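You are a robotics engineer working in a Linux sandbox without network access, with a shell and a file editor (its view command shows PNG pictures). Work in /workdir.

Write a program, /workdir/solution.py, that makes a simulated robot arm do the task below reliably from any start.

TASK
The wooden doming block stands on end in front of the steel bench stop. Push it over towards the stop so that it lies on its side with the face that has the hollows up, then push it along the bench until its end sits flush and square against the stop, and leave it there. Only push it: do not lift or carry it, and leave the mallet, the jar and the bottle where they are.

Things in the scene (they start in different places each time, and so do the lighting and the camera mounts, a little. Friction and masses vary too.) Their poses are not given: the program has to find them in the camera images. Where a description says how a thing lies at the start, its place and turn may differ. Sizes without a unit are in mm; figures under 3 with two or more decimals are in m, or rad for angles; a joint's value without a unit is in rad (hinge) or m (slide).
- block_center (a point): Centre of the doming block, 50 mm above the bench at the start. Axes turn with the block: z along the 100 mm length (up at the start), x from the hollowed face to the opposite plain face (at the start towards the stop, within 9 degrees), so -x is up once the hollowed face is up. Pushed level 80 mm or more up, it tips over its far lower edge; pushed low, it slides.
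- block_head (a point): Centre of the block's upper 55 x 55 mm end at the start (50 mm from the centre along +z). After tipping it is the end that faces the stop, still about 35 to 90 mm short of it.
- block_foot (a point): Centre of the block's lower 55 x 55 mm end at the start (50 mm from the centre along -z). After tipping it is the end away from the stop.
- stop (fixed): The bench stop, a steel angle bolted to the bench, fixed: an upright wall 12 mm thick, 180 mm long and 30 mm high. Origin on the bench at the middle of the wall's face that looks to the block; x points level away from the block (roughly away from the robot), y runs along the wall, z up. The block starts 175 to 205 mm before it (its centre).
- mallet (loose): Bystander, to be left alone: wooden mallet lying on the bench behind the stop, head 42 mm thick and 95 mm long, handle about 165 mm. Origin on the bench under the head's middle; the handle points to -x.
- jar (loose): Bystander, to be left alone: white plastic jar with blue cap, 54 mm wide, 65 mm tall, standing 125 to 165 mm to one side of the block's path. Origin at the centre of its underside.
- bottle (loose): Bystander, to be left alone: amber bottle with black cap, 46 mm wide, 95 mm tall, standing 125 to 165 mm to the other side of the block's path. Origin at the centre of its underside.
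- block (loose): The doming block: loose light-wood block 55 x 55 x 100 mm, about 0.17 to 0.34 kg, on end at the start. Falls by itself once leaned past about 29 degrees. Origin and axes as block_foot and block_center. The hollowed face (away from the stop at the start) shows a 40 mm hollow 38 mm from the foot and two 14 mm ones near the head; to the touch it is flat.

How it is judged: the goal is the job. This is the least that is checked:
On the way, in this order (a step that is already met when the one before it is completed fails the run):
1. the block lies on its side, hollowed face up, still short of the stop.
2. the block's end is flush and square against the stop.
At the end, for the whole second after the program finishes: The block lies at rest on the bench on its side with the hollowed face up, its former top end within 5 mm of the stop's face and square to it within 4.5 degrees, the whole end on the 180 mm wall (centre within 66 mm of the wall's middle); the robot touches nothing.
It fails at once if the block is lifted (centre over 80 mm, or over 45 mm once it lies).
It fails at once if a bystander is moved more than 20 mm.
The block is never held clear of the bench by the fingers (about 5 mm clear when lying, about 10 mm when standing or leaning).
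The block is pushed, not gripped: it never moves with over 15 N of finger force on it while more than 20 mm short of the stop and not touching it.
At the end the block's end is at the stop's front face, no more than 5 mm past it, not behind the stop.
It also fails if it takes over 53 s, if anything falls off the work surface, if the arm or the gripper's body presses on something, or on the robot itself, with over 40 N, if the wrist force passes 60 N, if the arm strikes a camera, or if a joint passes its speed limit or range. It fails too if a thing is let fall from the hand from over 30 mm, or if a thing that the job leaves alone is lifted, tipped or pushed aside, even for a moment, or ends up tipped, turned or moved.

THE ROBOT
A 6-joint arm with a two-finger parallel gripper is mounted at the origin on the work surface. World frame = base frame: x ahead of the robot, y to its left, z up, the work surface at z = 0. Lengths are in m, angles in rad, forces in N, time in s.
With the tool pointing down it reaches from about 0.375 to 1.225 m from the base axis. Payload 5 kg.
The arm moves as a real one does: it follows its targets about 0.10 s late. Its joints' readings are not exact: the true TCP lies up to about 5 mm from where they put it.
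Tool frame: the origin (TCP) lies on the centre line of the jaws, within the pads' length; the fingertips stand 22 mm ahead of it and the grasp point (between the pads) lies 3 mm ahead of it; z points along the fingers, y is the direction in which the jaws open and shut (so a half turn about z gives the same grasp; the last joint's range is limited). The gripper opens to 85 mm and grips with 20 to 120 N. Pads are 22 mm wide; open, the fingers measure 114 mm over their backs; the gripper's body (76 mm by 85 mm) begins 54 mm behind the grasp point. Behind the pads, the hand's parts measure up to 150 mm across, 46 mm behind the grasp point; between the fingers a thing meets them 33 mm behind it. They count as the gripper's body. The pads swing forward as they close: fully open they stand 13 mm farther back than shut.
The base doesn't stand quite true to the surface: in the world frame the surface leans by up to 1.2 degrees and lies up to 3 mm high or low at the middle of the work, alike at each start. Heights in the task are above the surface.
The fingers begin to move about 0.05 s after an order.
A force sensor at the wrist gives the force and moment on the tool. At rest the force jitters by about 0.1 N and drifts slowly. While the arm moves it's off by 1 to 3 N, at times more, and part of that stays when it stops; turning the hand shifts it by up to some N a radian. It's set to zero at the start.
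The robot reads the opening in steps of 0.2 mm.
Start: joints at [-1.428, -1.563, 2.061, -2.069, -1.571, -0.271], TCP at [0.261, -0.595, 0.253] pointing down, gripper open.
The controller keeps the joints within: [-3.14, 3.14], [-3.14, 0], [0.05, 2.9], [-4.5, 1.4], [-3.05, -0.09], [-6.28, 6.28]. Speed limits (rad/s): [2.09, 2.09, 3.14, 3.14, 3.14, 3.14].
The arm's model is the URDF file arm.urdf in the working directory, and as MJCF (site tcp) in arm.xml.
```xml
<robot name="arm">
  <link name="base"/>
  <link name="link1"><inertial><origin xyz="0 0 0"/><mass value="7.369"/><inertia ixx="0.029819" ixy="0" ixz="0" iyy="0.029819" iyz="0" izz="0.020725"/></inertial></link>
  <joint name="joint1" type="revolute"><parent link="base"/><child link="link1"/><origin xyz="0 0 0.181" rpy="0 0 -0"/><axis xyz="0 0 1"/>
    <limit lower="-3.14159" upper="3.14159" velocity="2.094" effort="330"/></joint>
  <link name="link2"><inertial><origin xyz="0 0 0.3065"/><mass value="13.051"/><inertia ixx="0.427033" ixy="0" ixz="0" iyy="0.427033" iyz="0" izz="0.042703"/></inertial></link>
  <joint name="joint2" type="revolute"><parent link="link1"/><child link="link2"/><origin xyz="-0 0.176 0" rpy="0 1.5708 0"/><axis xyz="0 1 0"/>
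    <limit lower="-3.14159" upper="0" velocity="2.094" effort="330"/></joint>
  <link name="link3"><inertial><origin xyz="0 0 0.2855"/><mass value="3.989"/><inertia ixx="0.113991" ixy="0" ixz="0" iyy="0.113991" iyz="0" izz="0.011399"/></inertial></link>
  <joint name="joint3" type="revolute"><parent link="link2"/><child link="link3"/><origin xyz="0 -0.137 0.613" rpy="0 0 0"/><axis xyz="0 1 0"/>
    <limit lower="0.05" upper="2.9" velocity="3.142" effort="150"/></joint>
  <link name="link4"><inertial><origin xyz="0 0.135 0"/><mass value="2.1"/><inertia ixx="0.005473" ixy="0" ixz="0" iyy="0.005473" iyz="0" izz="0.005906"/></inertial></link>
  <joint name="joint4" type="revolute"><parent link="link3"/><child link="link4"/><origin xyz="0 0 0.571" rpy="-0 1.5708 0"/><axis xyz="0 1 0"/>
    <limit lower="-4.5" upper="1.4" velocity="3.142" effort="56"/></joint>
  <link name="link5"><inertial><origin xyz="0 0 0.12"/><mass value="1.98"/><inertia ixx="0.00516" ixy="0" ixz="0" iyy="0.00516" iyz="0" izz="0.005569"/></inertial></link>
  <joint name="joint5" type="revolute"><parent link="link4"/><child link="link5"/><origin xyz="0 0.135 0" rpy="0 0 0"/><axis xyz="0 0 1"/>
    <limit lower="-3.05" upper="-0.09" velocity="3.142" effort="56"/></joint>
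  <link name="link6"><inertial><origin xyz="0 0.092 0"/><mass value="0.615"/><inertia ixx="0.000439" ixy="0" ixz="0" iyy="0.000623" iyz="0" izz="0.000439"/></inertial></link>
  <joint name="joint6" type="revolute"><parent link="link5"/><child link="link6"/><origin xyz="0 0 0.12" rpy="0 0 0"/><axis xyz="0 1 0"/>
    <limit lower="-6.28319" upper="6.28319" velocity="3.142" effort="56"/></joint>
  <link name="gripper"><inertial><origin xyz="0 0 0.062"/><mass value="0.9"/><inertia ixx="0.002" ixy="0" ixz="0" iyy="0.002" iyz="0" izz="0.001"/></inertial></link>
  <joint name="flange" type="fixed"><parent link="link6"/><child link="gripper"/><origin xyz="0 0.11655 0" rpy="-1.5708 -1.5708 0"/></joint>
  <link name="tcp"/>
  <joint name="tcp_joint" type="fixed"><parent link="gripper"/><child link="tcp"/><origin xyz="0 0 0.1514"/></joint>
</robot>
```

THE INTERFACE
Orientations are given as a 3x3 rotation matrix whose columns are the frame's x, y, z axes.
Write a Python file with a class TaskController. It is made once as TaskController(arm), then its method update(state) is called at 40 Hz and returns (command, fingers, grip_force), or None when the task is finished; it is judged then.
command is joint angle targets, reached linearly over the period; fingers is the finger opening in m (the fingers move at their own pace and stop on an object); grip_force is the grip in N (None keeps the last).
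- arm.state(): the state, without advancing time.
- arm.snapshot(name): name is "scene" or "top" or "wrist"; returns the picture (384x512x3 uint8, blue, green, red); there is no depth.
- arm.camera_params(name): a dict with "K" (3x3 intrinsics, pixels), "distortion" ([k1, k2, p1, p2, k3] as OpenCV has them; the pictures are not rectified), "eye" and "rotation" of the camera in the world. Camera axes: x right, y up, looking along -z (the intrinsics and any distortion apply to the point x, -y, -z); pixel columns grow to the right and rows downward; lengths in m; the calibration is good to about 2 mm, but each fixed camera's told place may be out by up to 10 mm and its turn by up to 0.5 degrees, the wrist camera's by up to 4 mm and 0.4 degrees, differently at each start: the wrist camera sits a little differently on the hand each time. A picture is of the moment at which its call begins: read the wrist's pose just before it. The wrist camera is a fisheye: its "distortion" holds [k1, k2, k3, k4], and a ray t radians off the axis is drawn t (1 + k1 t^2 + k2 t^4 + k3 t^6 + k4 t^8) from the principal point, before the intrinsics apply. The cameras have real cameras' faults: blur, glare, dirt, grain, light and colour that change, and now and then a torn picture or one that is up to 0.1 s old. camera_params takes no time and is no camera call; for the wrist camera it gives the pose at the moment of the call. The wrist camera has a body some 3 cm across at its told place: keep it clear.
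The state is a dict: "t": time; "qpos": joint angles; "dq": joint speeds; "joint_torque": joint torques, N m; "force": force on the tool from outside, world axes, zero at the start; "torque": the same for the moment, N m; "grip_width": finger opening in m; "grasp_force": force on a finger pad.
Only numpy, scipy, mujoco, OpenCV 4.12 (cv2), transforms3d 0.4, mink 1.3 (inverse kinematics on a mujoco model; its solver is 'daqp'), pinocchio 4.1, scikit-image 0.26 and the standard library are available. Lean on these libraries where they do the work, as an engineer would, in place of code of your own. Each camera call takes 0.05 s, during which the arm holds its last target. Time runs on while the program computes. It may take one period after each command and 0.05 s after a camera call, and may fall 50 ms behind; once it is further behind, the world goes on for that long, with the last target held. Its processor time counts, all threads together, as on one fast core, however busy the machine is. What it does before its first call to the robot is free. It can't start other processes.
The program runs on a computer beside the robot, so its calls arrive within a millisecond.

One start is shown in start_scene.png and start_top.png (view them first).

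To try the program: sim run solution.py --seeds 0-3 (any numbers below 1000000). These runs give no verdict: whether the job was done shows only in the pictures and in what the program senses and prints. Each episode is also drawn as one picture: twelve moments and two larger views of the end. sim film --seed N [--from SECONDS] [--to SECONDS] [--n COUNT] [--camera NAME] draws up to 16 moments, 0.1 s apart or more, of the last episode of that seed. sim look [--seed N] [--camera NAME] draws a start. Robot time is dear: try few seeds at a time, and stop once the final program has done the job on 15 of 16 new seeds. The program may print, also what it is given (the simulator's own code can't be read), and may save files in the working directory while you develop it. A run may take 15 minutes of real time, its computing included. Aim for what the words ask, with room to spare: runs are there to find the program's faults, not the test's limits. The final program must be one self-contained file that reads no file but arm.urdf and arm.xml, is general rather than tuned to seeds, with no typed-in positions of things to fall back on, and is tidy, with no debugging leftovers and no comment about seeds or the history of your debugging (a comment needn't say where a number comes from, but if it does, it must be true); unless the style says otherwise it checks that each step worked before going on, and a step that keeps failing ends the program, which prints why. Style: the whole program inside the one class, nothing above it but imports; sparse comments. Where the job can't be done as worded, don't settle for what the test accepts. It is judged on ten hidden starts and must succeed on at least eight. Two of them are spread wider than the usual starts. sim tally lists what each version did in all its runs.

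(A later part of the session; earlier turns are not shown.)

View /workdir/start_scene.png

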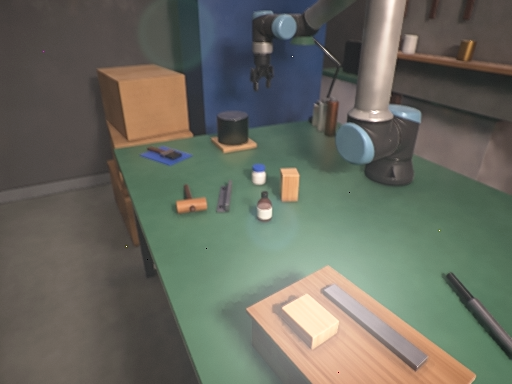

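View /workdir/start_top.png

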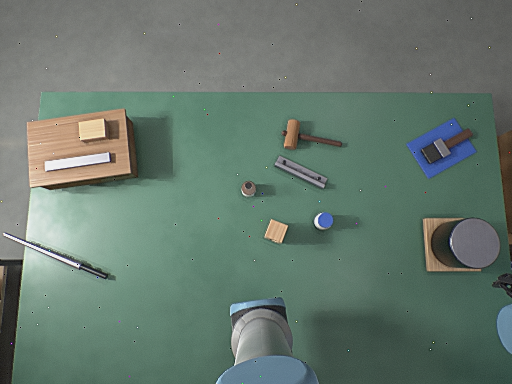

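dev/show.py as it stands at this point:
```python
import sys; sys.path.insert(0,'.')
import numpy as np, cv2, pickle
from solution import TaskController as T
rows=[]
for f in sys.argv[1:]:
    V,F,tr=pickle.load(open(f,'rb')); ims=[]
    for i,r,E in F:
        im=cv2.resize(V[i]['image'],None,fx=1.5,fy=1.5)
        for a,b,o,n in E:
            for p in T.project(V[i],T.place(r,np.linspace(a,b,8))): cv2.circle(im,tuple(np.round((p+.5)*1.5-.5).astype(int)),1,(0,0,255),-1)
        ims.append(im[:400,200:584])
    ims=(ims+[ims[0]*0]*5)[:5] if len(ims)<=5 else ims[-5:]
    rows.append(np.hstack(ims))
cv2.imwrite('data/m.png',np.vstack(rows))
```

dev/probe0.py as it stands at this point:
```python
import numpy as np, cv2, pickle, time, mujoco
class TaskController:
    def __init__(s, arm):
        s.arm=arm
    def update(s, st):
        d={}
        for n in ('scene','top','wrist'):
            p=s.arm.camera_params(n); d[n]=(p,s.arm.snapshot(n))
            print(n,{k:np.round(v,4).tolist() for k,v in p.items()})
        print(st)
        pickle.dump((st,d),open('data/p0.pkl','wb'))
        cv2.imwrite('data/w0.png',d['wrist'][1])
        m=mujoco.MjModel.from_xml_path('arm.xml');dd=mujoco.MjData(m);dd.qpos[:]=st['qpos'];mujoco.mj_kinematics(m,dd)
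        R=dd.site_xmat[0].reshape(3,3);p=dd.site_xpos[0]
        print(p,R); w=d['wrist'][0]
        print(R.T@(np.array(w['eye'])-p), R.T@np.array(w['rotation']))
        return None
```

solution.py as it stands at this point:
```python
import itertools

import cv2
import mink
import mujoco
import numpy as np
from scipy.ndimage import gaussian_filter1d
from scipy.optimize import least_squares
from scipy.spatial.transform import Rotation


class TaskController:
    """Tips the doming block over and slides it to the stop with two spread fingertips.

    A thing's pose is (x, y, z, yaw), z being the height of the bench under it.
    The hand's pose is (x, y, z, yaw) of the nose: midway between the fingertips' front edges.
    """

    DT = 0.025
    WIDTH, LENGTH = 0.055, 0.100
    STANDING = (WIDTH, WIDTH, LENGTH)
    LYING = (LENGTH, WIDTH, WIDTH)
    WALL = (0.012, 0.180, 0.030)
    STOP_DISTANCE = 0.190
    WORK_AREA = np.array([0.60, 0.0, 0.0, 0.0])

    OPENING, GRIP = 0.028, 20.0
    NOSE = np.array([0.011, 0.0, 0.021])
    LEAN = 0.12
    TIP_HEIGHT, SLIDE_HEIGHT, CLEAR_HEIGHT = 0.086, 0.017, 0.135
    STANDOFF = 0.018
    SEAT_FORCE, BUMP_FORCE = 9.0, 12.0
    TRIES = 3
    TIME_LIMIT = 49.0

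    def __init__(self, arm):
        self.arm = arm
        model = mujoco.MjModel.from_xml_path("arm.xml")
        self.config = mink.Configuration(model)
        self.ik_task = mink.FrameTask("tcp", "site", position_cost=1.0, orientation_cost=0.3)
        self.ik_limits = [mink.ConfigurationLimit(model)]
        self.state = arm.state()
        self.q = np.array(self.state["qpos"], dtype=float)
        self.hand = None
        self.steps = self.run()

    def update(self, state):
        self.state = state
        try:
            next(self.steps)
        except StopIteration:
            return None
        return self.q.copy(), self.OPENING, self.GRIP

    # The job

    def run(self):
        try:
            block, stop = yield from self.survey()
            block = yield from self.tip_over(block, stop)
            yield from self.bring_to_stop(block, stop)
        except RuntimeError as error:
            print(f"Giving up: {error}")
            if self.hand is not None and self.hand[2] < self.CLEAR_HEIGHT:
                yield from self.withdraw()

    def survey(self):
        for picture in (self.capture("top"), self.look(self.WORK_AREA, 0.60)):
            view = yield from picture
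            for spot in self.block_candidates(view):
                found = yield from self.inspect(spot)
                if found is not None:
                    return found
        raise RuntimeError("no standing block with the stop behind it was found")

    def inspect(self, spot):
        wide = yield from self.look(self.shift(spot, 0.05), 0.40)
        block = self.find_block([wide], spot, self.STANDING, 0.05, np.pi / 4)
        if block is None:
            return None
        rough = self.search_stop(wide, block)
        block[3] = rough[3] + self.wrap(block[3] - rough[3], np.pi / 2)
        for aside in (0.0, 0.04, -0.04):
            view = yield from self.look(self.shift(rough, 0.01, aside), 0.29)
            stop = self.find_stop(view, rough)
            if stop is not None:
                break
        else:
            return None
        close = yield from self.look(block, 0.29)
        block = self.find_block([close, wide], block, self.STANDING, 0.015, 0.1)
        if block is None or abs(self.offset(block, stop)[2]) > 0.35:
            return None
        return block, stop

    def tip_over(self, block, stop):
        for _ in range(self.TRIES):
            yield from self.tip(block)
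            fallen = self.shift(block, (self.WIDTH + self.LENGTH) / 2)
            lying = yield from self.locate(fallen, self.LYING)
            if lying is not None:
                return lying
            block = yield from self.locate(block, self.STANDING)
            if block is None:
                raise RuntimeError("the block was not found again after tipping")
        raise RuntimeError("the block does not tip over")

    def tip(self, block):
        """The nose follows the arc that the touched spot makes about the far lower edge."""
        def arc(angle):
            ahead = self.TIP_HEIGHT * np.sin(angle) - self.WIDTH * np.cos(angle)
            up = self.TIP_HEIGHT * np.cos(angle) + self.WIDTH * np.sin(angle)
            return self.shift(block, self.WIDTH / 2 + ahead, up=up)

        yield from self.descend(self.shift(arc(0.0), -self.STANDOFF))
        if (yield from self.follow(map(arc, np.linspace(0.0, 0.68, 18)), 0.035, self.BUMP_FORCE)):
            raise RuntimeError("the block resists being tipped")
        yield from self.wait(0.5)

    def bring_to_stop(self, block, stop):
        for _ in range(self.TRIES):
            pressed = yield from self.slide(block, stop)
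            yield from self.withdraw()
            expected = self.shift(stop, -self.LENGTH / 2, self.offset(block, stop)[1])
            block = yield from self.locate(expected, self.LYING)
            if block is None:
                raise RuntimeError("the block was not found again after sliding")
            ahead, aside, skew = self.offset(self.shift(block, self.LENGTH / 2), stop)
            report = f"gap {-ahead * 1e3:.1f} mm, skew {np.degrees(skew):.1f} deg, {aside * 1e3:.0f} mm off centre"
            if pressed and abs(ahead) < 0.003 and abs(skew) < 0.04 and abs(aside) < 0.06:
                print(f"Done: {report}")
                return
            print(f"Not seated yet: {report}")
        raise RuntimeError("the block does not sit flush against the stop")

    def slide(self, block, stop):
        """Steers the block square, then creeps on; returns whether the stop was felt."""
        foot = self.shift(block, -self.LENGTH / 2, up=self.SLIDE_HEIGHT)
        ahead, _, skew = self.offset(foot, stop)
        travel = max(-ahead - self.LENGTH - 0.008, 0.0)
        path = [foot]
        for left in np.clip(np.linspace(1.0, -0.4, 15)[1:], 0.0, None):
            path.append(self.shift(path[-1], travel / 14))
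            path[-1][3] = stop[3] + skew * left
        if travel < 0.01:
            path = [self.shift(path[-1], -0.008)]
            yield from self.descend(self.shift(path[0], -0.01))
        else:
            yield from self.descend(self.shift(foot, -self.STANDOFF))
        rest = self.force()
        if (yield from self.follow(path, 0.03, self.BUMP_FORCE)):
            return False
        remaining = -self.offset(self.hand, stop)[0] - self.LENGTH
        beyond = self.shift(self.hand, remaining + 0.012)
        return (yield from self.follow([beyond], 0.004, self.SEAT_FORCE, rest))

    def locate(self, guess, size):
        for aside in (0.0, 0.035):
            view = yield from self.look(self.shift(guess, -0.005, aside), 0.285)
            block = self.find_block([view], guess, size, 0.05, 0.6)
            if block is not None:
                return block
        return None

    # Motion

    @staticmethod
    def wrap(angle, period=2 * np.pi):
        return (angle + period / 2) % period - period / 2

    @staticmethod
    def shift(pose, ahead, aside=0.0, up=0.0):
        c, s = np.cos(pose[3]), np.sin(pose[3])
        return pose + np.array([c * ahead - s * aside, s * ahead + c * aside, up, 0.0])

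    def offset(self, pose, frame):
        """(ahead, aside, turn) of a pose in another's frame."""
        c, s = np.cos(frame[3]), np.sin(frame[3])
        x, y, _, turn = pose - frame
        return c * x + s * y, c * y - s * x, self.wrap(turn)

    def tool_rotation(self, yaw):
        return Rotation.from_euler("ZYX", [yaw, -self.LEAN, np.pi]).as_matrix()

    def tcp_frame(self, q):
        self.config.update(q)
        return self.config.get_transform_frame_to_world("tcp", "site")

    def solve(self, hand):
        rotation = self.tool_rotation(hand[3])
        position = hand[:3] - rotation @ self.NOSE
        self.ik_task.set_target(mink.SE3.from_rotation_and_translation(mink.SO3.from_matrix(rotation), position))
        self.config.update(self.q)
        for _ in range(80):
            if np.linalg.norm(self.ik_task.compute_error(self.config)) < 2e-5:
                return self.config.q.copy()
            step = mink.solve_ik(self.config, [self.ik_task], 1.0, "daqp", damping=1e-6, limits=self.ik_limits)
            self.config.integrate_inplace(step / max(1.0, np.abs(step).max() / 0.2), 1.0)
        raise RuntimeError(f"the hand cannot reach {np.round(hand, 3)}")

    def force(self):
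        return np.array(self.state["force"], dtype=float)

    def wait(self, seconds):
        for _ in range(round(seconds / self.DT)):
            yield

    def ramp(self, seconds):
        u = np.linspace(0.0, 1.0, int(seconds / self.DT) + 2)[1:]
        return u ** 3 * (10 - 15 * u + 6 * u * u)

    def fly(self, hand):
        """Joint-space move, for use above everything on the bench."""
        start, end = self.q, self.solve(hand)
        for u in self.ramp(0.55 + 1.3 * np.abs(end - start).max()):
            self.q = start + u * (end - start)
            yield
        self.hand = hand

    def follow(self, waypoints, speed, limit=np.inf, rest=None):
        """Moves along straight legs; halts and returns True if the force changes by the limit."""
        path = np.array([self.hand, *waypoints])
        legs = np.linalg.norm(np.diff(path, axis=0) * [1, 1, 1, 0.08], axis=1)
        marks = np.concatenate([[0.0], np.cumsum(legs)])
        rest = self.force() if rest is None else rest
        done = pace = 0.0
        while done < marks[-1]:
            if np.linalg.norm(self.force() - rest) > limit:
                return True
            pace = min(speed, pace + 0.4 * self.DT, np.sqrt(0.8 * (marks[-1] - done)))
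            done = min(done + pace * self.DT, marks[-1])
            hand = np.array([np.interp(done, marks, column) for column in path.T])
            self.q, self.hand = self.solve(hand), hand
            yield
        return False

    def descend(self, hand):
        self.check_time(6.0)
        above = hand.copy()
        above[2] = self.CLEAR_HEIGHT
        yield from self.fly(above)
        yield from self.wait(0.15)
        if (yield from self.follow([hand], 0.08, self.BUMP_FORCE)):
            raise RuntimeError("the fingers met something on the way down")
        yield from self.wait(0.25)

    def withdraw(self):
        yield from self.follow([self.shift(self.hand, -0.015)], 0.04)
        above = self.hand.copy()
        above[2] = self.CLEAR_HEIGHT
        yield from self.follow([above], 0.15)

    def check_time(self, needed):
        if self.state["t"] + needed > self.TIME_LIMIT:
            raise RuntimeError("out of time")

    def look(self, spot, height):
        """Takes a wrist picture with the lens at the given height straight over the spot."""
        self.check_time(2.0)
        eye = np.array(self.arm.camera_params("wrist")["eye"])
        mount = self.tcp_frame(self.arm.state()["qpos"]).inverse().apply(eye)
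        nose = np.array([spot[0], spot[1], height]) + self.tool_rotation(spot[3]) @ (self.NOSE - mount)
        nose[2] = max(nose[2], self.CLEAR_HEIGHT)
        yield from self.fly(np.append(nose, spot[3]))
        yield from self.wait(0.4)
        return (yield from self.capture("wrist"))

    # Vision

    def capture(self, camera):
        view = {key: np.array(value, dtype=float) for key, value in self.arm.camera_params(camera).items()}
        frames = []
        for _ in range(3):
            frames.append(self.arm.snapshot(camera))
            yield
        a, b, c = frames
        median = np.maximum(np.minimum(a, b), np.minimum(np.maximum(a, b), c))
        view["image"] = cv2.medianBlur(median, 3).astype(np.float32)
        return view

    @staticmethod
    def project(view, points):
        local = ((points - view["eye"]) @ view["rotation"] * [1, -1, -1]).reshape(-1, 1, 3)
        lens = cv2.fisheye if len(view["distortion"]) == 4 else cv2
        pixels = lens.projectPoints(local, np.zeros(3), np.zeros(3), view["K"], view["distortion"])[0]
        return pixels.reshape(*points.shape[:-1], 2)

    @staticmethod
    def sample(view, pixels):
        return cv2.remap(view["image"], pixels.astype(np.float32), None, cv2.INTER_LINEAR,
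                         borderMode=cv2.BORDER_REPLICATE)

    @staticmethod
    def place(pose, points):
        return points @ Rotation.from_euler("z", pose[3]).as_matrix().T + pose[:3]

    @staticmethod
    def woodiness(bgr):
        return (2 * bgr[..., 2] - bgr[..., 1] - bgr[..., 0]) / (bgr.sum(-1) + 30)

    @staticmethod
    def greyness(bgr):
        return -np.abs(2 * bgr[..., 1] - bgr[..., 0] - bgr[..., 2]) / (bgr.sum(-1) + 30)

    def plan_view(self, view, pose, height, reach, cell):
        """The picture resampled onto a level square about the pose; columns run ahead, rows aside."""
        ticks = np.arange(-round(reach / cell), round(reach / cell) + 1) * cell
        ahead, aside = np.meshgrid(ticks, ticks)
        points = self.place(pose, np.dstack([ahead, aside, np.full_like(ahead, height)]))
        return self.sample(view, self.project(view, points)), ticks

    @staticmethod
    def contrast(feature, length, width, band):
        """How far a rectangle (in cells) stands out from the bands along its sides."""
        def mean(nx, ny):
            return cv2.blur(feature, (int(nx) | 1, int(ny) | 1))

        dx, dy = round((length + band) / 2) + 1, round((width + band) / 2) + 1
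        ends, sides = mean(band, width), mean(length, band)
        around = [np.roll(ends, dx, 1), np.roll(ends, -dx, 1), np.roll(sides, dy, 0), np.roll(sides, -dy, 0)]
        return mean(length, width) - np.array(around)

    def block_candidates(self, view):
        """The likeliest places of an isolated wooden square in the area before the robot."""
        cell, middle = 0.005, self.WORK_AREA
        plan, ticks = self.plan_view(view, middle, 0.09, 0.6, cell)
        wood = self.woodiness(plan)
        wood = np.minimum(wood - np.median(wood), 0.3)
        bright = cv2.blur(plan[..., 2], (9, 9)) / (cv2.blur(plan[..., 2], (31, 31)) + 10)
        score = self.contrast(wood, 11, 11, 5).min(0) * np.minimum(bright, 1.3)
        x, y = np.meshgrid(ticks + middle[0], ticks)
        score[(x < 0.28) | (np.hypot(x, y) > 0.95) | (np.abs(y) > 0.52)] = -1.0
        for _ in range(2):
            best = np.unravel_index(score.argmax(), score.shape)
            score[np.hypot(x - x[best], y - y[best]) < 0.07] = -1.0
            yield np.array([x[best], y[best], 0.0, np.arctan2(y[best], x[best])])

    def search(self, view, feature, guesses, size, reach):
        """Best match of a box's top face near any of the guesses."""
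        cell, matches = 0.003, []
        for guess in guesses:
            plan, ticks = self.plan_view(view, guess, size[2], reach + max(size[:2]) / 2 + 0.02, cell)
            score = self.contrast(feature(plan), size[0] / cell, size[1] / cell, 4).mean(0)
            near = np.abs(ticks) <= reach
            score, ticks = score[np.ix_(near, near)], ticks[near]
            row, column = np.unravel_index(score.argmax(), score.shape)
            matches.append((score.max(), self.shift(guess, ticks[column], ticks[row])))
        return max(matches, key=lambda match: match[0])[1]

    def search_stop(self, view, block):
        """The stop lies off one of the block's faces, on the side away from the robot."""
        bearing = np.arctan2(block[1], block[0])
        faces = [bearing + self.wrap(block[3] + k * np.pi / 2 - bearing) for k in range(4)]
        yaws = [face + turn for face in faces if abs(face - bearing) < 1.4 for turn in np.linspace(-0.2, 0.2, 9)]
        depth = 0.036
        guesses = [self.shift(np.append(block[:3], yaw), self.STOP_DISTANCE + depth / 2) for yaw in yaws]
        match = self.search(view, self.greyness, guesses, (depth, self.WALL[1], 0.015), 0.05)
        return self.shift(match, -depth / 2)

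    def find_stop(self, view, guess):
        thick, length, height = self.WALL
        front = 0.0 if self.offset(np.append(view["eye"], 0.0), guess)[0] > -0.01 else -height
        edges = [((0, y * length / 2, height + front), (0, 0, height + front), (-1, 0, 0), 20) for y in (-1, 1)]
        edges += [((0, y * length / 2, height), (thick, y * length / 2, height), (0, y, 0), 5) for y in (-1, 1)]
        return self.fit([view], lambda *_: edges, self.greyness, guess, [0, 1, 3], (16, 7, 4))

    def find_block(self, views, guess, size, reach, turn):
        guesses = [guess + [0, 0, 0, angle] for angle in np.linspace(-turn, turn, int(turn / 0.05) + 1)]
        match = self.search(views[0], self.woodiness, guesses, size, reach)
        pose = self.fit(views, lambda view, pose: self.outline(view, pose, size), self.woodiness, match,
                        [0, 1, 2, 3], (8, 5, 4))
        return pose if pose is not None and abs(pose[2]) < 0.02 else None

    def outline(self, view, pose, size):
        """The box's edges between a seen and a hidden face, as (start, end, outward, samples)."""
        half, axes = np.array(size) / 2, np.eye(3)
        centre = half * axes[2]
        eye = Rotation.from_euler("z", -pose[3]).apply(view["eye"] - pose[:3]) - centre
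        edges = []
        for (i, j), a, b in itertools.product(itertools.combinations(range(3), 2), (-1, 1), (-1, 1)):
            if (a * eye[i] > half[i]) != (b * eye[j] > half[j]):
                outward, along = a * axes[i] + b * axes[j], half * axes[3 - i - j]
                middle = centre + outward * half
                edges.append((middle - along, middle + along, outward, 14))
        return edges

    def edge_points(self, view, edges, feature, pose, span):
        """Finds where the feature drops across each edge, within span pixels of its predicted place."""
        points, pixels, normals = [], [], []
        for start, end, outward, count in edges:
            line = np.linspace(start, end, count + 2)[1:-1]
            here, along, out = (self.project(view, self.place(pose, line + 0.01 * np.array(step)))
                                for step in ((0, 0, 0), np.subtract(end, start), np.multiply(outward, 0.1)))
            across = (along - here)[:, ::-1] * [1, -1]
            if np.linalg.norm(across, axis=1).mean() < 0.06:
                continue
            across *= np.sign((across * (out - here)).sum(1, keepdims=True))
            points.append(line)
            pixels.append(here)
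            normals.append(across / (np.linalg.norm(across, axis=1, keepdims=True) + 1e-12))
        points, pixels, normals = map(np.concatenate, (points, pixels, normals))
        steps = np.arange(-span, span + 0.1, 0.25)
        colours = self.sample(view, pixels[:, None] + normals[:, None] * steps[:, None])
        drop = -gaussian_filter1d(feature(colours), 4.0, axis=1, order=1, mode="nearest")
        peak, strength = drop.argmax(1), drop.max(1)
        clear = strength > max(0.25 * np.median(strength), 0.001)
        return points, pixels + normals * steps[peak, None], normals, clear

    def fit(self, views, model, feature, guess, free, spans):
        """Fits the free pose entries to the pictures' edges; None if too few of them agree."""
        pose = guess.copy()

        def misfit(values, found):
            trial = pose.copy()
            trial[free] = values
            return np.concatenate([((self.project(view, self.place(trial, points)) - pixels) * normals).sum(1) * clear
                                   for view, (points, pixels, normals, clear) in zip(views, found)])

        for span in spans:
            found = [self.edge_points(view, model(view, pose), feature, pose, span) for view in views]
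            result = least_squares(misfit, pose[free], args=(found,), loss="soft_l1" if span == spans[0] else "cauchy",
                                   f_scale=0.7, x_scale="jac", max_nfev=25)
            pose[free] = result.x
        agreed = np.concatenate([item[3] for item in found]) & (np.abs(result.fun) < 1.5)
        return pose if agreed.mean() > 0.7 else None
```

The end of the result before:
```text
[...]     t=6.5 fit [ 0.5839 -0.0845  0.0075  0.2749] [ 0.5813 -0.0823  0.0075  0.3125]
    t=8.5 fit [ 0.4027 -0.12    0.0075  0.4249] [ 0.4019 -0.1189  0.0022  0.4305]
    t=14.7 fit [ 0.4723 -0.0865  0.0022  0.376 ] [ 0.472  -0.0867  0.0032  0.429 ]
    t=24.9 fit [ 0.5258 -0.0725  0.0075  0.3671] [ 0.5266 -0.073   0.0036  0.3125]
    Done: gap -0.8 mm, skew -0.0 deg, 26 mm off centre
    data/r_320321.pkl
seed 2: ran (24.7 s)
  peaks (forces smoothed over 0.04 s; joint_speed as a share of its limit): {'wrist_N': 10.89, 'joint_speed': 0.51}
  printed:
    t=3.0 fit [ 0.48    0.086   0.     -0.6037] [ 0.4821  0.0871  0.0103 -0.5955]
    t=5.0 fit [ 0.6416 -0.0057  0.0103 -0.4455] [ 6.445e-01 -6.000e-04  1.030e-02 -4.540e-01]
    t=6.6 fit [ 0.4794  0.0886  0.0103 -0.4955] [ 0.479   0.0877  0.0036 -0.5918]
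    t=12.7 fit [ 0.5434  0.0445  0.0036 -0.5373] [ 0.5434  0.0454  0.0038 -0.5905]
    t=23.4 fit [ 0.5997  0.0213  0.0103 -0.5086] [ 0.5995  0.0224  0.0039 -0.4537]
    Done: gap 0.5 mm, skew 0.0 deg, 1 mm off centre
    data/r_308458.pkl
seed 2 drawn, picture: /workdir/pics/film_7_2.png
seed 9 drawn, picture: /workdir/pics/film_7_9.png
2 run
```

```bash
cd /workdir; python dev/show.py data/r_320321.pkl data/r_308458.pkl; python -c "
import pickle,numpy as np
np.set_printoptions(precision=3,suppress=True,linewidth=200)
V,F,tr=pickle.load(open('data/r_320321.pkl','rb'))
print(tr[::8][40:,[0,1,2,3,4,5,6,7,10,14,15]]); print(tr[:,10].max())
cv=__import__('cv2'); cv.imwrite('data/t.png',cv.resize(V[0]['image'],None,fx=2,fy=2))"
```

View /workdir/data/m.png

View /workdir/pics/film_7_9.png

View /workdir/data/t.png

```text
[[ 8.75  -0.574  0.348 -0.013  0.348 -0.125  0.141  0.425  2.638  0.     0.028]
 [ 8.95  -0.535  0.318 -0.775  0.348 -0.125  0.141  0.425  2.632  0.     0.028]
 [ 9.15  -0.173  0.004 -0.139  0.361 -0.138  0.135  0.431  2.628  0.     0.028]
 [ 9.35  -0.358  0.34   0.077  0.361 -0.138  0.134  0.431  2.627  0.     0.028]
 [ 9.55   0.008 -0.138  0.13   0.361 -0.138  0.12   0.431  2.635  0.     0.028]
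 [ 9.75  -0.371  0.21   0.269  0.361 -0.138  0.104  0.431  2.656  0.     0.028]
 [ 9.95   0.215 -0.004 -0.559  0.361 -0.138  0.09   0.431  2.677  0.     0.028]
 [10.15  -0.58  -0.061 -0.644  0.361 -0.138  0.088  0.431  2.688  0.     0.028]
 [10.35  -0.412 -0.118 -0.09   0.362 -0.137  0.088  0.431  2.689  0.     0.028]
 [10.55  -0.44   0.1   -0.226  0.368 -0.134  0.088  0.431  2.685  0.     0.028]
 [10.75  -0.402 -0.017 -0.161  0.375 -0.131  0.088  0.431  2.679  0.     0.028]
 [10.95  -0.949 -0.582  0.201  0.38  -0.129  0.091  0.431  2.672  0.481  0.028]
 [11.15  -1.606 -0.471  0.133  0.386 -0.126  0.094  0.431  2.662  0.49   0.028]
 [11.35  -0.906 -0.17  -0.823  0.392 -0.124  0.097  0.431  2.653  0.265  0.028]
 [11.55  -0.657 -0.453 -0.604  0.398 -0.121  0.099  0.431  2.644  0.177  0.028]
 [11.75  -0.781 -0.21  -0.89   0.404 -0.118  0.101  0.431  2.634  0.14   0.028]
 [11.95  -0.279 -0.17  -0.572  0.41  -0.115  0.103  0.431  2.626  0.104  0.028]
 [12.15  -0.638  0.463 -0.589  0.416 -0.112  0.104  0.431  2.617  0.067  0.028]
 [12.35  -0.203  0.113 -0.043  0.423 -0.109  0.104  0.431  2.609  0.036  0.028]
 [12.55  -0.17  -0.368 -0.259  0.429 -0.106  0.104  0.431  2.601  0.     0.028]
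 [12.75  -0.395 -0.226 -0.648  0.435 -0.103  0.104  0.431  2.594  0.     0.028]
 [12.95  -0.236  0.005 -0.028  0.437 -0.103  0.104  0.431  2.588  0.     0.028]
 [13.15  -0.375 -0.21  -0.188  0.437 -0.103  0.104  0.431  2.588  0.     0.028]
 [13.35  -0.379 -0.222 -0.226  0.437 -0.103  0.104  0.431  2.588  0.     0.028]
 [13.55  -0.039  0.073 -0.664  0.437 -0.103  0.104  0.431  2.588  0.     0.028]
 [13.75   0.13   0.061 -0.886  0.437 -0.103  0.104  0.431  2.587  0.     0.028]
 [13.95  -0.475  0.088  0.55   0.437 -0.103  0.104  0.431  2.586  0.     0.028]
 [14.15  -0.383  0.167  0.076  0.413 -0.094  0.136  0.431  2.586  0.     0.028]
 [14.35  -0.02   0.166 -0.615  0.413 -0.094  0.136  0.431  2.586  0.     0.028]
 [14.65  -0.026  0.027 -0.624  0.413 -0.094  0.136  0.431  2.586  0.     0.028]
 [14.9    0.17   0.507 -0.137  0.413 -0.094  0.136  0.431  2.586  0.     0.028]
 [15.1   -0.086  0.951 -0.532  0.413 -0.094  0.136  0.431  2.584  0.     0.028]
 [15.3   -0.219 -0.155 -0.649  0.413 -0.094  0.136  0.431  2.582  0.     0.028]
 [15.5   -0.297  0.157 -0.394  0.41  -0.115  0.135  0.429  2.581  0.     0.028]
 [15.7   -0.33  -0.069  0.391  0.41  -0.115  0.124  0.429  2.585  0.     0.028]
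 [15.9   -0.067 -0.593 -0.373  0.41  -0.115  0.108  0.429  2.603  0.     0.028]
 [16.1   -0.128  0.906 -0.306  0.41  -0.115  0.092  0.429  2.622  0.     0.028]
 [16.3   -0.504  0.274 -0.367  0.41  -0.115  0.076  0.429  2.64   0.     0.028]
 [16.5   -0.301 -0.148 -0.323  0.41  -0.115  0.06   0.429  2.657  0.     0.028]
 [16.7   -0.029  0.197 -0.519  0.41  -0.115  0.044  0.429  2.673  0.     0.028]
 [16.9   -0.213 -0.183 -0.318  0.41  -0.115  0.028  0.429  2.688  0.     0.028]
 [17.1   -0.189 -0.07  -0.897  0.41  -0.115  0.02   0.429  2.7    0.     0.028]
 [17.3   -0.224 -0.112 -0.334  0.41  -0.115  0.02   0.429  2.703  0.     0.028]
 [17.5   -0.412 -0.293 -0.081  0.414 -0.113  0.02   0.429  2.701  0.     0.028]
 [17.7   -0.146 -0.135 -0.125  0.42  -0.111  0.02   0.429  2.694  0.     0.028]
 [17.9   -0.653 -0.009 -0.332  0.425 -0.108  0.02   0.429  2.687  0.     0.028]
 [18.1   -3.135 -0.869  0.456  0.431 -0.106  0.02   0.414  2.68   1.4    0.028]
 [18.3   -5.345 -1.092  4.045  0.436 -0.103  0.02   0.394  2.673  2.551  0.028]
 [18.5   -5.587 -1.092  3.87   0.441 -0.101  0.02   0.374  2.667  2.574  0.028]
 [18.7   -5.539 -1.411  4.227  0.447 -0.099  0.02   0.354  2.66   2.778  0.028]
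 [18.9   -5.02  -0.649  3.731  0.452 -0.097  0.02   0.334  2.653  2.297  0.028]
 [19.1   -5.713 -1.167  4.074  0.457 -0.095  0.02   0.314  2.646  2.585  0.028]
 [19.3   -4.937 -1.289  3.897  0.463 -0.093  0.02   0.313  2.638  2.523  0.028]
 [19.5   -5.681 -1.807  4.8    0.469 -0.092  0.02   0.313  2.629  2.801  0.028]
 [19.7   -5.462 -1.471  4.438  0.471 -0.091  0.02   0.313  2.622  2.779  0.028]
 [19.9   -5.854 -1.971  4.602  0.472 -0.091  0.02   0.313  2.62   2.894  0.028]
 [20.1   -6.388 -1.849  4.903  0.473 -0.09   0.02   0.313  2.619  3.037  0.028]
 [20.3   -5.974 -1.671  4.453  0.473 -0.09   0.02   0.313  2.618  2.869  0.028]
 [20.5   -5.768 -1.865  4.318  0.474 -0.09   0.02   0.313  2.616  2.718  0.028]
 [20.7   -5.528 -1.656  4.515  0.475 -0.09   0.02   0.313  2.615  2.786  0.028]
 [20.9   -5.883 -1.946  5.099  0.476 -0.089  0.02   0.313  2.614  2.943  0.028]
 [21.1   -5.52  -1.771  4.276  0.476 -0.089  0.02   0.313  2.613  2.736  0.028]
 [21.3   -6.083 -1.68   4.737  0.477 -0.089  0.02   0.313  2.612  2.932  0.028]
 [21.5   -5.805 -1.523  4.291  0.478 -0.089  0.02   0.313  2.61   2.772  0.028]
 [21.7   -5.729 -1.576  4.5    0.479 -0.088  0.02   0.313  2.609  2.821  0.028]
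 [21.9   -5.478 -1.444  3.961  0.479 -0.088  0.02   0.313  2.608  2.686  0.028]
 [22.1   -9.64  -2.455  7.186  0.479 -0.088  0.02   0.313  2.607  4.777  0.028]
 [22.3   -0.424  0.27  -0.726  0.472 -0.091  0.02   0.313  2.612  0.     0.028]
 [22.5   -0.143  0.522 -0.391  0.466 -0.093  0.02   0.313  2.624  0.     0.028]
 [22.7   -0.339 -0.208 -1.119  0.466 -0.093  0.029  0.313  2.627  0.     0.028]
 [22.9   -0.815  0.718 -1.233  0.466 -0.093  0.054  0.313  2.616  0.     0.028]
 [23.1   -0.56  -0.557  0.517  0.466 -0.093  0.084  0.313  2.593  0.     0.028]
 [23.3   -0.206 -0.235 -0.766  0.466 -0.093  0.114  0.313  2.564  0.     0.028]
 [23.5    0.018  0.034  0.645  0.466 -0.093  0.132  0.313  2.536  0.     0.028]
 [23.7   -0.222 -0.043  0.002  0.466 -0.093  0.135  0.313  2.523  0.     0.028]
 [23.9   -0.24  -0.315 -0.209  0.466 -0.093  0.135  0.313  2.524  0.     0.028]
 [24.1   -0.375  0.274 -0.673  0.466 -0.093  0.135  0.313  2.528  0.     0.028]
 [24.3   -0.207  0.253 -0.192  0.465 -0.07   0.136  0.313  2.53   0.     0.028]
 [24.5    0.044  0.019 -0.308  0.465 -0.07   0.136  0.313  2.53   0.     0.028]
 [24.8   -0.067 -0.074 -0.017  0.465 -0.07   0.136  0.313  2.53   0.     0.028]]
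2.702631516664401
```

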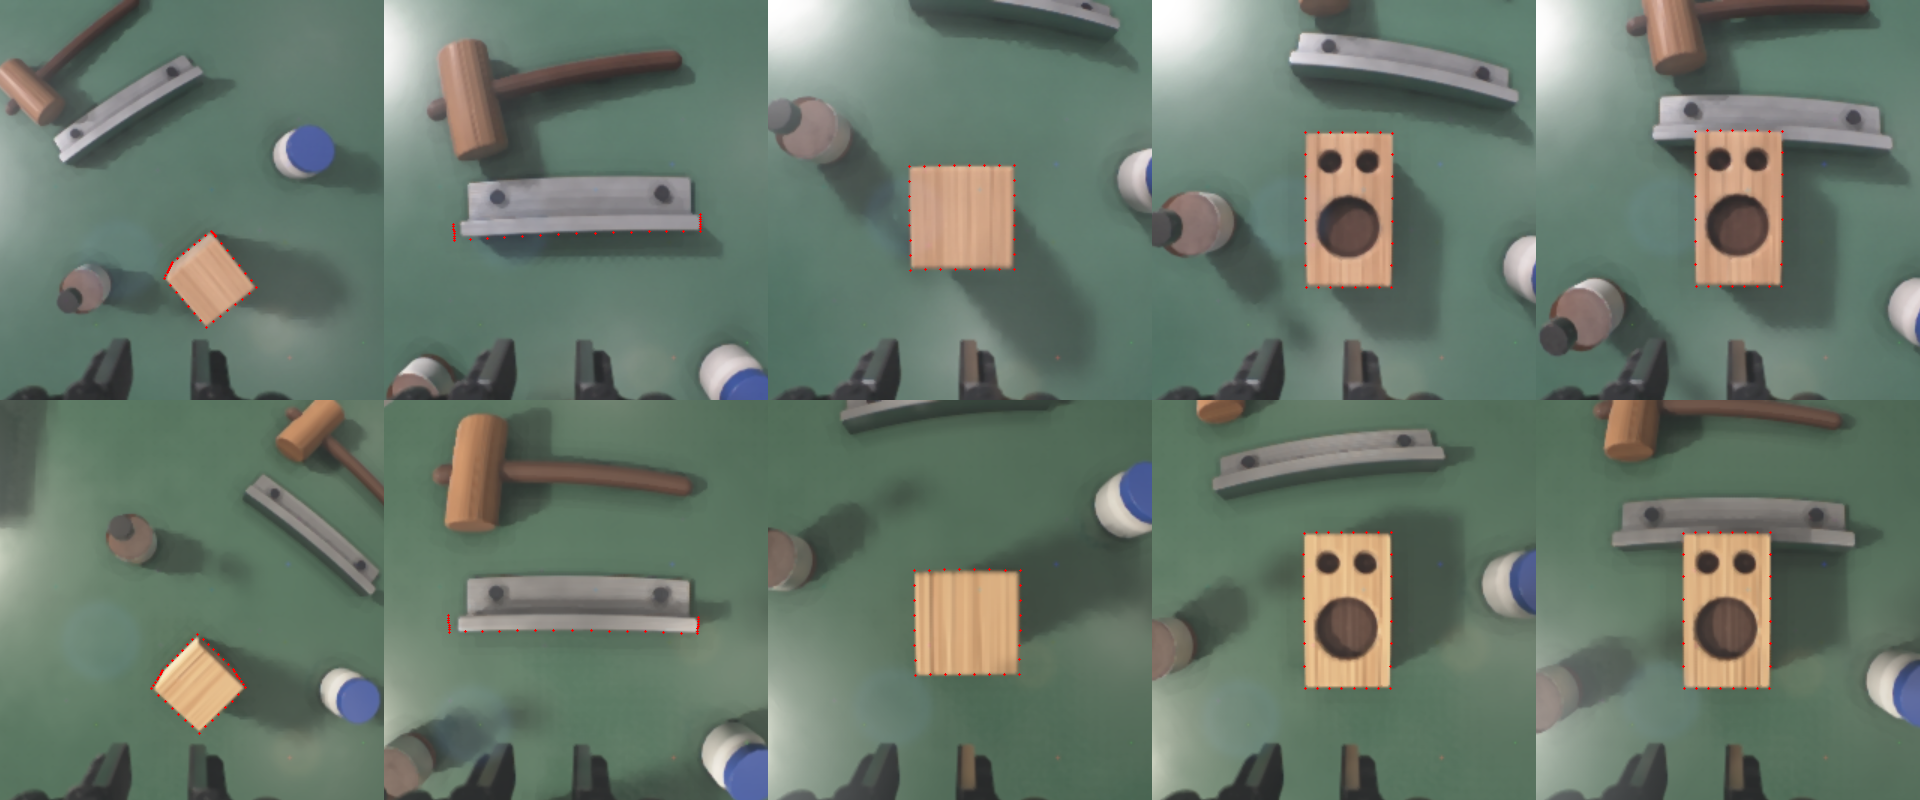

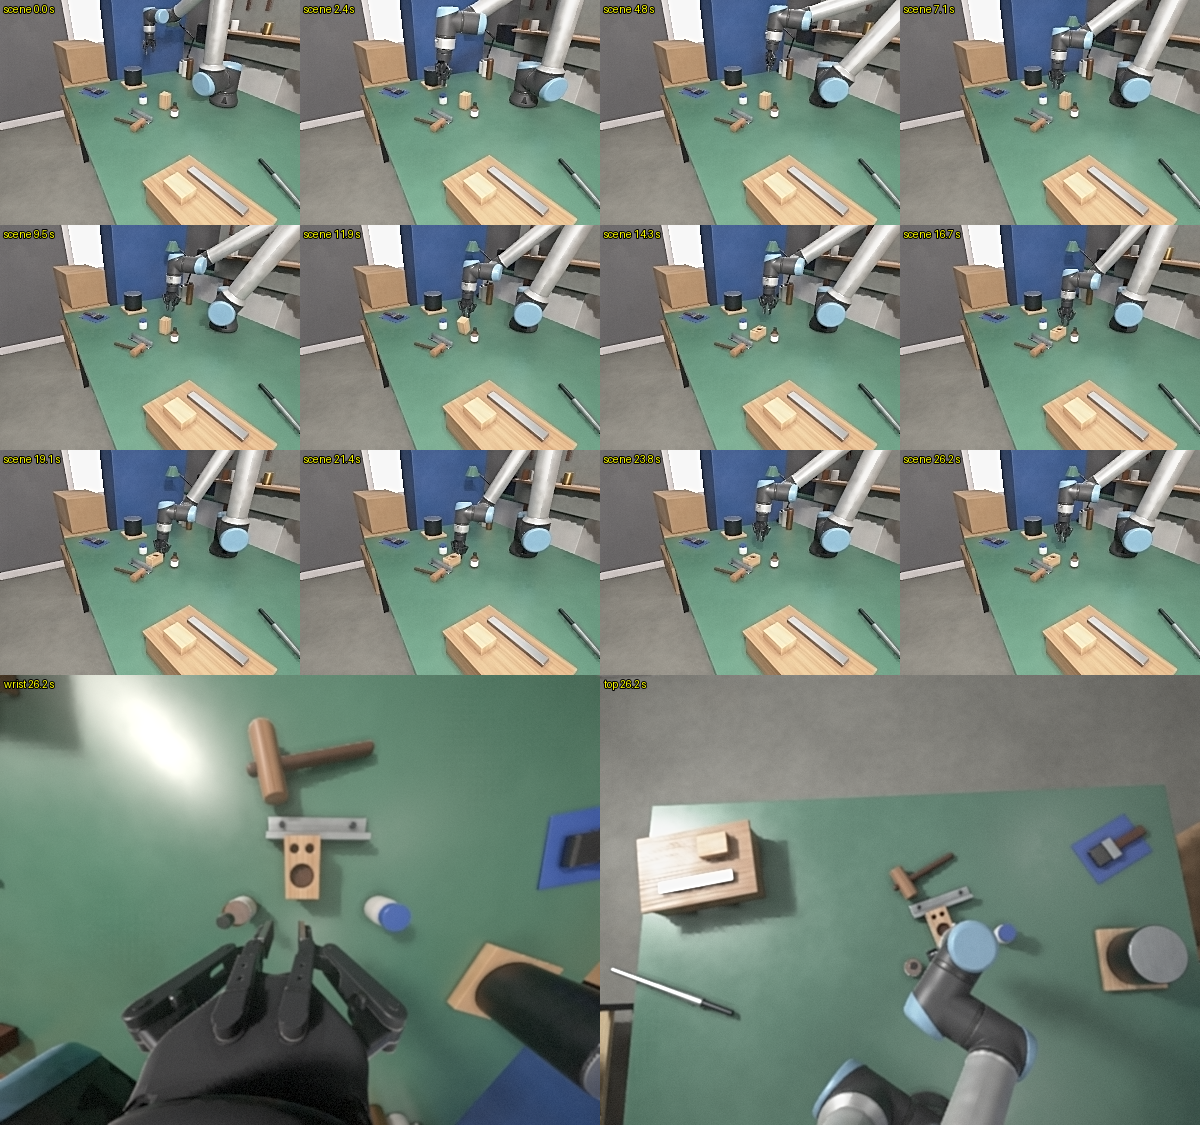

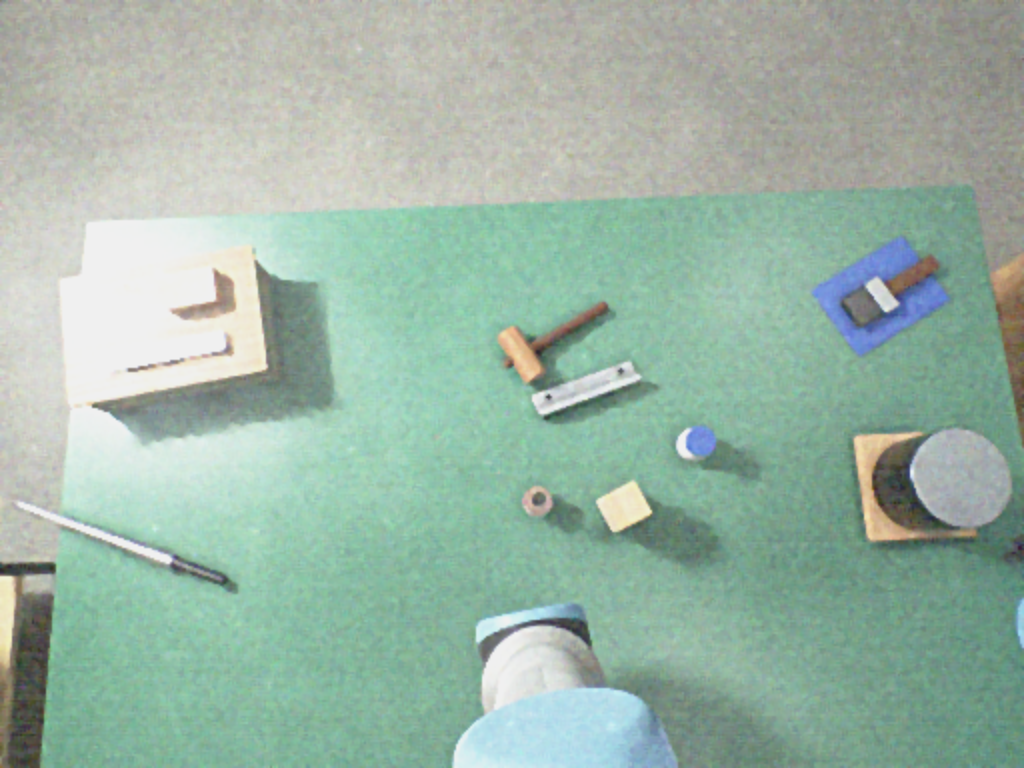

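```bash
cd /workdir; python - <<'E'
s=open('solution.py').read()
def between(a,b,new):
    global s
    i=s.index(a); j=s.index(b,i); s=s[:i]+new+s[j:]
def rep(a,b):
    global s
    assert s.count(a)==1,a; s=s.replace(a,b)
between("    def inspect(","    def tip(",'''    def inspect(self, spot):
        """Measures the block and the stop from close by; None unless both are there."""
        wide = yield from self.look(self.shift(spot, 0.05), 0.40)
        block = self.find_block([wide], spot, self.STANDING, 0.05, np.pi / 4)
        if block is None:
            return None
        _, rough = self.search_stop(wide, block)
        block[3] = rough[3] + self.wrap(block[3] - rough[3], np.pi / 2)
        close = yield from self.look(block, self.VIEW_HEIGHT)
        block = self.find_block([close, wide], block, self.STANDING, 0.015, 0.1)
        if block is None:
            return None
        rough[2] = block[2]
        for aside in (0.0, -0.07, 0.07):
            view = yield from self.look(self.shift(rough, self.WALL[0], aside), self.VIEW_HEIGHT)
            stop = self.find_stop(view, rough)
            if stop is not None and abs(self.offset(block, stop)[2]) < 0.35:
                return block, stop
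        return None

    def tip_over(self, block, stop):
        for _ in range(self.TRIES):
            if -self.offset(block, stop)[0] < self.WIDTH / 2 + self.LENGTH + 0.015:
                raise RuntimeError("the block stands too near the stop to be tipped")
            yield from self.tip(block)
            lying = yield from self.locate(self.shift(block, (self.WIDTH + self.LENGTH) / 2), self.LYING)
            if lying is not None:
                return lying
            block = yield from self.locate(self.shift(block, 0.03), self.STANDING)
            if block is None:
                raise RuntimeError("after the push the block is seen neither lying hollows up nor standing")
        raise RuntimeError("the block does not tip over")

''')
between("    def bring_to_stop(","    # Motion",'''    def bring_to_stop(self, block, stop):
        for _ in range(self.TRIES):
            pressed = yield from self.slide(block, stop)
            expected = self.shift(self.hand, self.LENGTH / 2)
            expected[2] = block[2]
            yield from self.withdraw()
            block = yield from self.locate(expected, self.LYING)
            if block is None:
                raise RuntimeError("after the slide the block is not seen lying hollows up")
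            ahead, aside, skew = self.offset(self.shift(block, self.LENGTH / 2), stop)
            report = f"gap {-ahead * 1e3:.1f} mm, skew {np.degrees(skew):.1f} deg, {aside * 1e3:.0f} mm off centre"
            if abs(aside) > (self.WALL[1] - self.WIDTH) / 2:
                raise RuntimeError(f"the block overhangs the end of the stop: {report}")
            if pressed and abs(ahead) < 0.003 and abs(skew) < np.radians(2.0):
                print(f"Done: {report}")
                return
            print(f"Not seated yet: {report}")
        raise RuntimeError("the block does not sit flush against the stop")

    def slide(self, block, stop):
        """Steers the block square, then creeps on; returns whether the stop was felt."""
        path = [self.shift(block, -self.LENGTH / 2, up=self.SLIDE_HEIGHT)]
        ahead, _, skew = self.offset(path[0], stop)
        travel = -ahead - self.LENGTH - self.CREEP
        if travel > 0.01:
            for skew_left in np.clip(np.linspace(0.9, -0.4, 14), 0.0, None) * skew:
                path.append(self.shift(path[-1], travel / 14))
                path[-1][3] = stop[3] + skew_left
        else:
            path[0][3] = stop[3]
            path = [self.shift(path[0], -self.CREEP)]
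        yield from self.descend(self.shift(path[0], -self.STANDOFF))
        rest = self.force()
        if (yield from self.follow(path, 0.03, self.BUMP_FORCE, rest, ride=True)):
            return False
        remaining = -self.offset(self.hand, stop)[0] - self.LENGTH
        beyond = self.shift(self.hand, remaining + 0.012)
        return (yield from self.follow([beyond], 0.004, self.SEAT_FORCE, rest, ride=True))

    def locate(self, guess, size):
        for aside in (0.0, -0.04, 0.04):
            view = yield from self.look(self.shift(guess, -0.005, aside), self.VIEW_HEIGHT)
            block = self.find_block([view], guess, size, 0.05, 0.6)
            if block is not None and (size == self.STANDING or self.shows_hollow(view, block)):
                return block
        return None

''')
between("    def follow(","    def withdraw(",'''    def follow(self, waypoints, speed, limit=np.inf, rest=None, ride=False):
        """Moves along straight legs; halts and returns True if the force changes by the limit.

        With ride, the hand gives way upwards a little, so that on a rising bench the pads'
        friction does not wedge the block down.
        """
        path = np.array([self.hand, *waypoints])
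        legs = np.linalg.norm(np.diff(path, axis=0) * [1, 1, 1, 0.08], axis=1)
        marks = np.concatenate([[0.0], np.cumsum(legs)])
        rest = self.force() if rest is None else rest
        done = pace = 0.0
        while done < marks[-1]:
            load = self.force() - rest
            if np.linalg.norm(load) > limit:
                return True
            pace = min(speed, pace + 0.4 * self.DT, np.sqrt(0.8 * (marks[-1] - done)))
            done = min(done + pace * self.DT, marks[-1])
            if ride:
                path[:, 2] += np.clip(0.02 * (load[2] - 0.3), 0.0, 0.05) * pace * self.DT
            hand = np.array([np.interp(done, marks, column) for column in path.T])
            self.q, self.hand = self.solve(hand), hand
            yield
        return False

    def overhead(self, hand):
        return np.array([hand[0], hand[1], self.CLEAR_HEIGHT, hand[3]])

    def descend(self, hand):
        self.check_time(9.0)
        yield from self.fly(self.overhead(hand))
        yield from self.wait(0.15)
        if (yield from self.follow([hand], 0.07, self.BUMP_FORCE)):
            yield from self.follow([self.overhead(hand)], 0.1)
            raise RuntimeError("the fingers met something on the way down")
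        yield from self.wait(0.3)

''')
rep('''        above = self.hand.copy()
        above[2] = self.CLEAR_HEIGHT
        yield from self.follow([above], 0.15)
''','''        yield from self.follow([self.overhead(self.hand)], 0.15)
''')
between("    def block_candidates(","    def find_block(",'''    def block_candidates(self, view):
        """The two likeliest places of a lone wooden square with a grey bar beyond it."""
        plan, ticks = self.plan_view(view, self.WORK_AREA, 0.09, 0.6, 0.005)
        wood = self.woodiness(plan)
        score = self.contrast(np.minimum(wood - np.median(wood), 0.3), 11, 11, 5).min(0)
        x, y = np.meshgrid(ticks + self.WORK_AREA[0], ticks + self.WORK_AREA[1])
        score[(x < 0.28) | (np.hypot(x, y) > 0.95) | (np.abs(y) > 0.52)] = -1.0
        ranked = []
        for _ in range(4):
            best = np.unravel_index(score.argmax(), score.shape)
            spot = np.array([x[best], y[best], 0.0, np.arctan2(y[best], x[best])])
            ranked.append((score[best] * max(self.search_stop(view, spot, 0.005)[0], 0.01), spot))
            score[np.hypot(x - spot[0], y - spot[1]) < 0.07] = -1.0
        return [spot for _, spot in sorted(ranked, key=lambda item: -item[0])[:2]]

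    def search(self, view, feature, guesses, size, reach, cell=0.003):
        """(score, pose) of the best match of a box's top face near any of the guesses."""
        matches = []
        for guess in guesses:
            plan, ticks = self.plan_view(view, guess, size[2], reach + max(size[:2]) / 2 + 0.025, cell)
            sides = self.contrast(feature(plan), size[0] / cell, size[1] / cell, 0.012 / cell)
            near = np.abs(ticks) <= reach
            score, ticks = (sides.mean(0) + sides.min(0))[np.ix_(near, near)], ticks[near]
            row, column = np.unravel_index(score.argmax(), score.shape)
            matches.append((score.max(), self.shift(guess, ticks[column], ticks[row])))
        return max(matches, key=lambda match: match[0])

    def search_stop(self, view, block, cell=0.003):
        """Looks for the stop all round the side of the block that is away from the robot."""
        depth = self.STOP_DEPTH
        yaws = np.arctan2(block[1], block[0]) + np.linspace(-1.4, 1.4, 41)
        guesses = [self.shift(np.append(block[:3], yaw), self.STOP_DISTANCE + depth / 2) for yaw in yaws]
        score, match = self.search(view, self.greyness, guesses, (depth, self.WALL[1], 0.015), 0.05, cell)
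        return score, self.shift(match, -depth / 2)

    def find_stop(self, view, guess):
        """Fits the front and the ends of the wall's top, seen from straight above."""
        thick, length, height = self.WALL
        edges = [((0, -length / 2, height), (0, length / 2, height), (-1, 0, 0), 40)]
        edges += [((0, y * length / 2, height), (thick, y * length / 2, height), (0, y, 0), 5) for y in (-1, 1)]
        return self.fit([view], lambda *_: edges, self.greyness, guess, [0, 1, 3], (14, 7, 4))

''')
rep("        match = self.search(views[0]","        _, match = self.search(views[0]")
rep('''    def outline(''','''    def shows_hollow(self, view, block):
        """The big hollow is darker than the wood between it and the foot."""
        def brightness(from_foot, reach):
            spot = self.shift(block, from_foot - self.LENGTH / 2)
            return np.median(self.plan_view(view, spot, self.WIDTH, reach, 0.002)[0].sum(-1))

        return brightness(0.038, 0.012) < 0.85 * brightness(0.009, 0.006)

    def outline(''')
rep("    STOP_DISTANCE = 0.190\n","    STOP_DISTANCE, STOP_DEPTH = 0.190, 0.040\n")
rep("    STANDOFF = 0.018\n    SEAT_FORCE, BUMP_FORCE = 9.0, 12.0","    VIEW_HEIGHT = 0.29\n    STANDOFF, CREEP = 0.018, 0.008\n    SEAT_FORCE, BUMP_FORCE = 10.0, 12.0")
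rep("TIME_LIMIT = 49.0","TIME_LIMIT = 51.0")
open('solution.py','w').write(s)
E
cat > dev/off.py <<'E'
import sys; sys.path.insert(0,'.')
import numpy as np, cv2, pickle, glob, time
from solution import TaskController as T
np.set_printoptions(precision=4,suppress=True)
c=T.__new__(T)
def mk(p,im):
    v={k:np.array(x,float) for k,x in p.items()}; v['image']=cv2.medianBlur(im,3).astype('f4'); return v
for f in sorted(glob.glob('data/p1_*')):
    L=pickle.load(open(f,'rb')); V=[mk(l[1],l[2]) for l in L]
    t=time.time(); s=c.block_candidates(V[0]); print('top',s,time.time()-t, c.block_candidates(V[4])[0])
    b=c.find_block([V[6]],s[0],c.STANDING,.05,np.pi/4); print(b,c.search_stop(V[4],b))
for f in sorted(glob.glob('data/r_*')):
    V,F,tr=pickle.load(open(f,'rb'))
    for v in V: v['image']=v['image'].astype('f4')
    print(c.block_candidates(V[0]), c.shows_hollow(V[-1],F[-1][1]))
# top-only pictures, with the camera of one start standing in
p=pickle.load(open('data/p0.pkl','rb'))[1]['top'][0]; ims=[]
for i in range(4,16):
    im=cv2.imread(f'pics/look_{i}.png'); v=mk(p,im)
    for k,s in enumerate(c.block_candidates(v)):
        cv2.circle(im,tuple(c.project(v,s[None,:3]+[0,0,.09])[0].astype(int)),16,[(0,0,255),(255,0,0)][k],2-k)
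    ims.append(im[70:300,100:420])
cv2.imwrite('data/m.png',np.vstack([np.hstack(ims[i*4:i*4+4]) for i in range(3)]))
E
python dev/off.py
```

View /workdir/data/m.png

```text
top [array([ 0.41  , -0.11  ,  0.    , -0.2621]), array([ 0.475 , -0.515 ,  0.    , -0.8258])] 0.22396469116210938 [ 0.4    -0.12    0.     -0.2915]
[ 0.4009 -0.1192  0.0013  0.4229] (np.float32(0.10382815), array([ 0.5834, -0.0831,  0.0013,  0.341 ]))
top [array([0.47  , 0.08  , 0.    , 0.1686]), array([ 0.465 , -0.12  ,  0.    , -0.2526])] 0.23626947402954102 [0.48  0.075 0.    0.155]
[0.4758 0.0794 0.0021 0.9341] (np.float32(0.23167872), array([ 0.6363, -0.0401,  0.0021, -0.5347]))
top [array([0.48  , 0.265 , 0.    , 0.5044]), array([ 0.47  , -0.52  ,  0.    , -0.8359])] 0.22665786743164062 [0.48   0.27   0.     0.5124]
[ 0.479   0.2695  0.0044 -0.2064] (np.float32(0.20187774), array([ 0.6597,  0.1922,  0.0044, -0.3275]))
top [array([0.49  , 0.09  , 0.    , 0.1816]), array([0.61  , 0.175 , 0.    , 0.2794])] 0.21529746055603027 [0.48   0.085  0.     0.1753]
[ 0.4793  0.0869  0.0025 -0.5897] (np.float32(0.21262358), array([ 0.6384, -0.0068,  0.0025, -0.4508]))
[array([0.49  , 0.09  , 0.    , 0.1816]), array([0.61  , 0.175 , 0.    , 0.2794])] True
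[array([ 0.41  , -0.11  ,  0.    , -0.2621]), array([ 0.475 , -0.515 ,  0.    , -0.8258])] True
```

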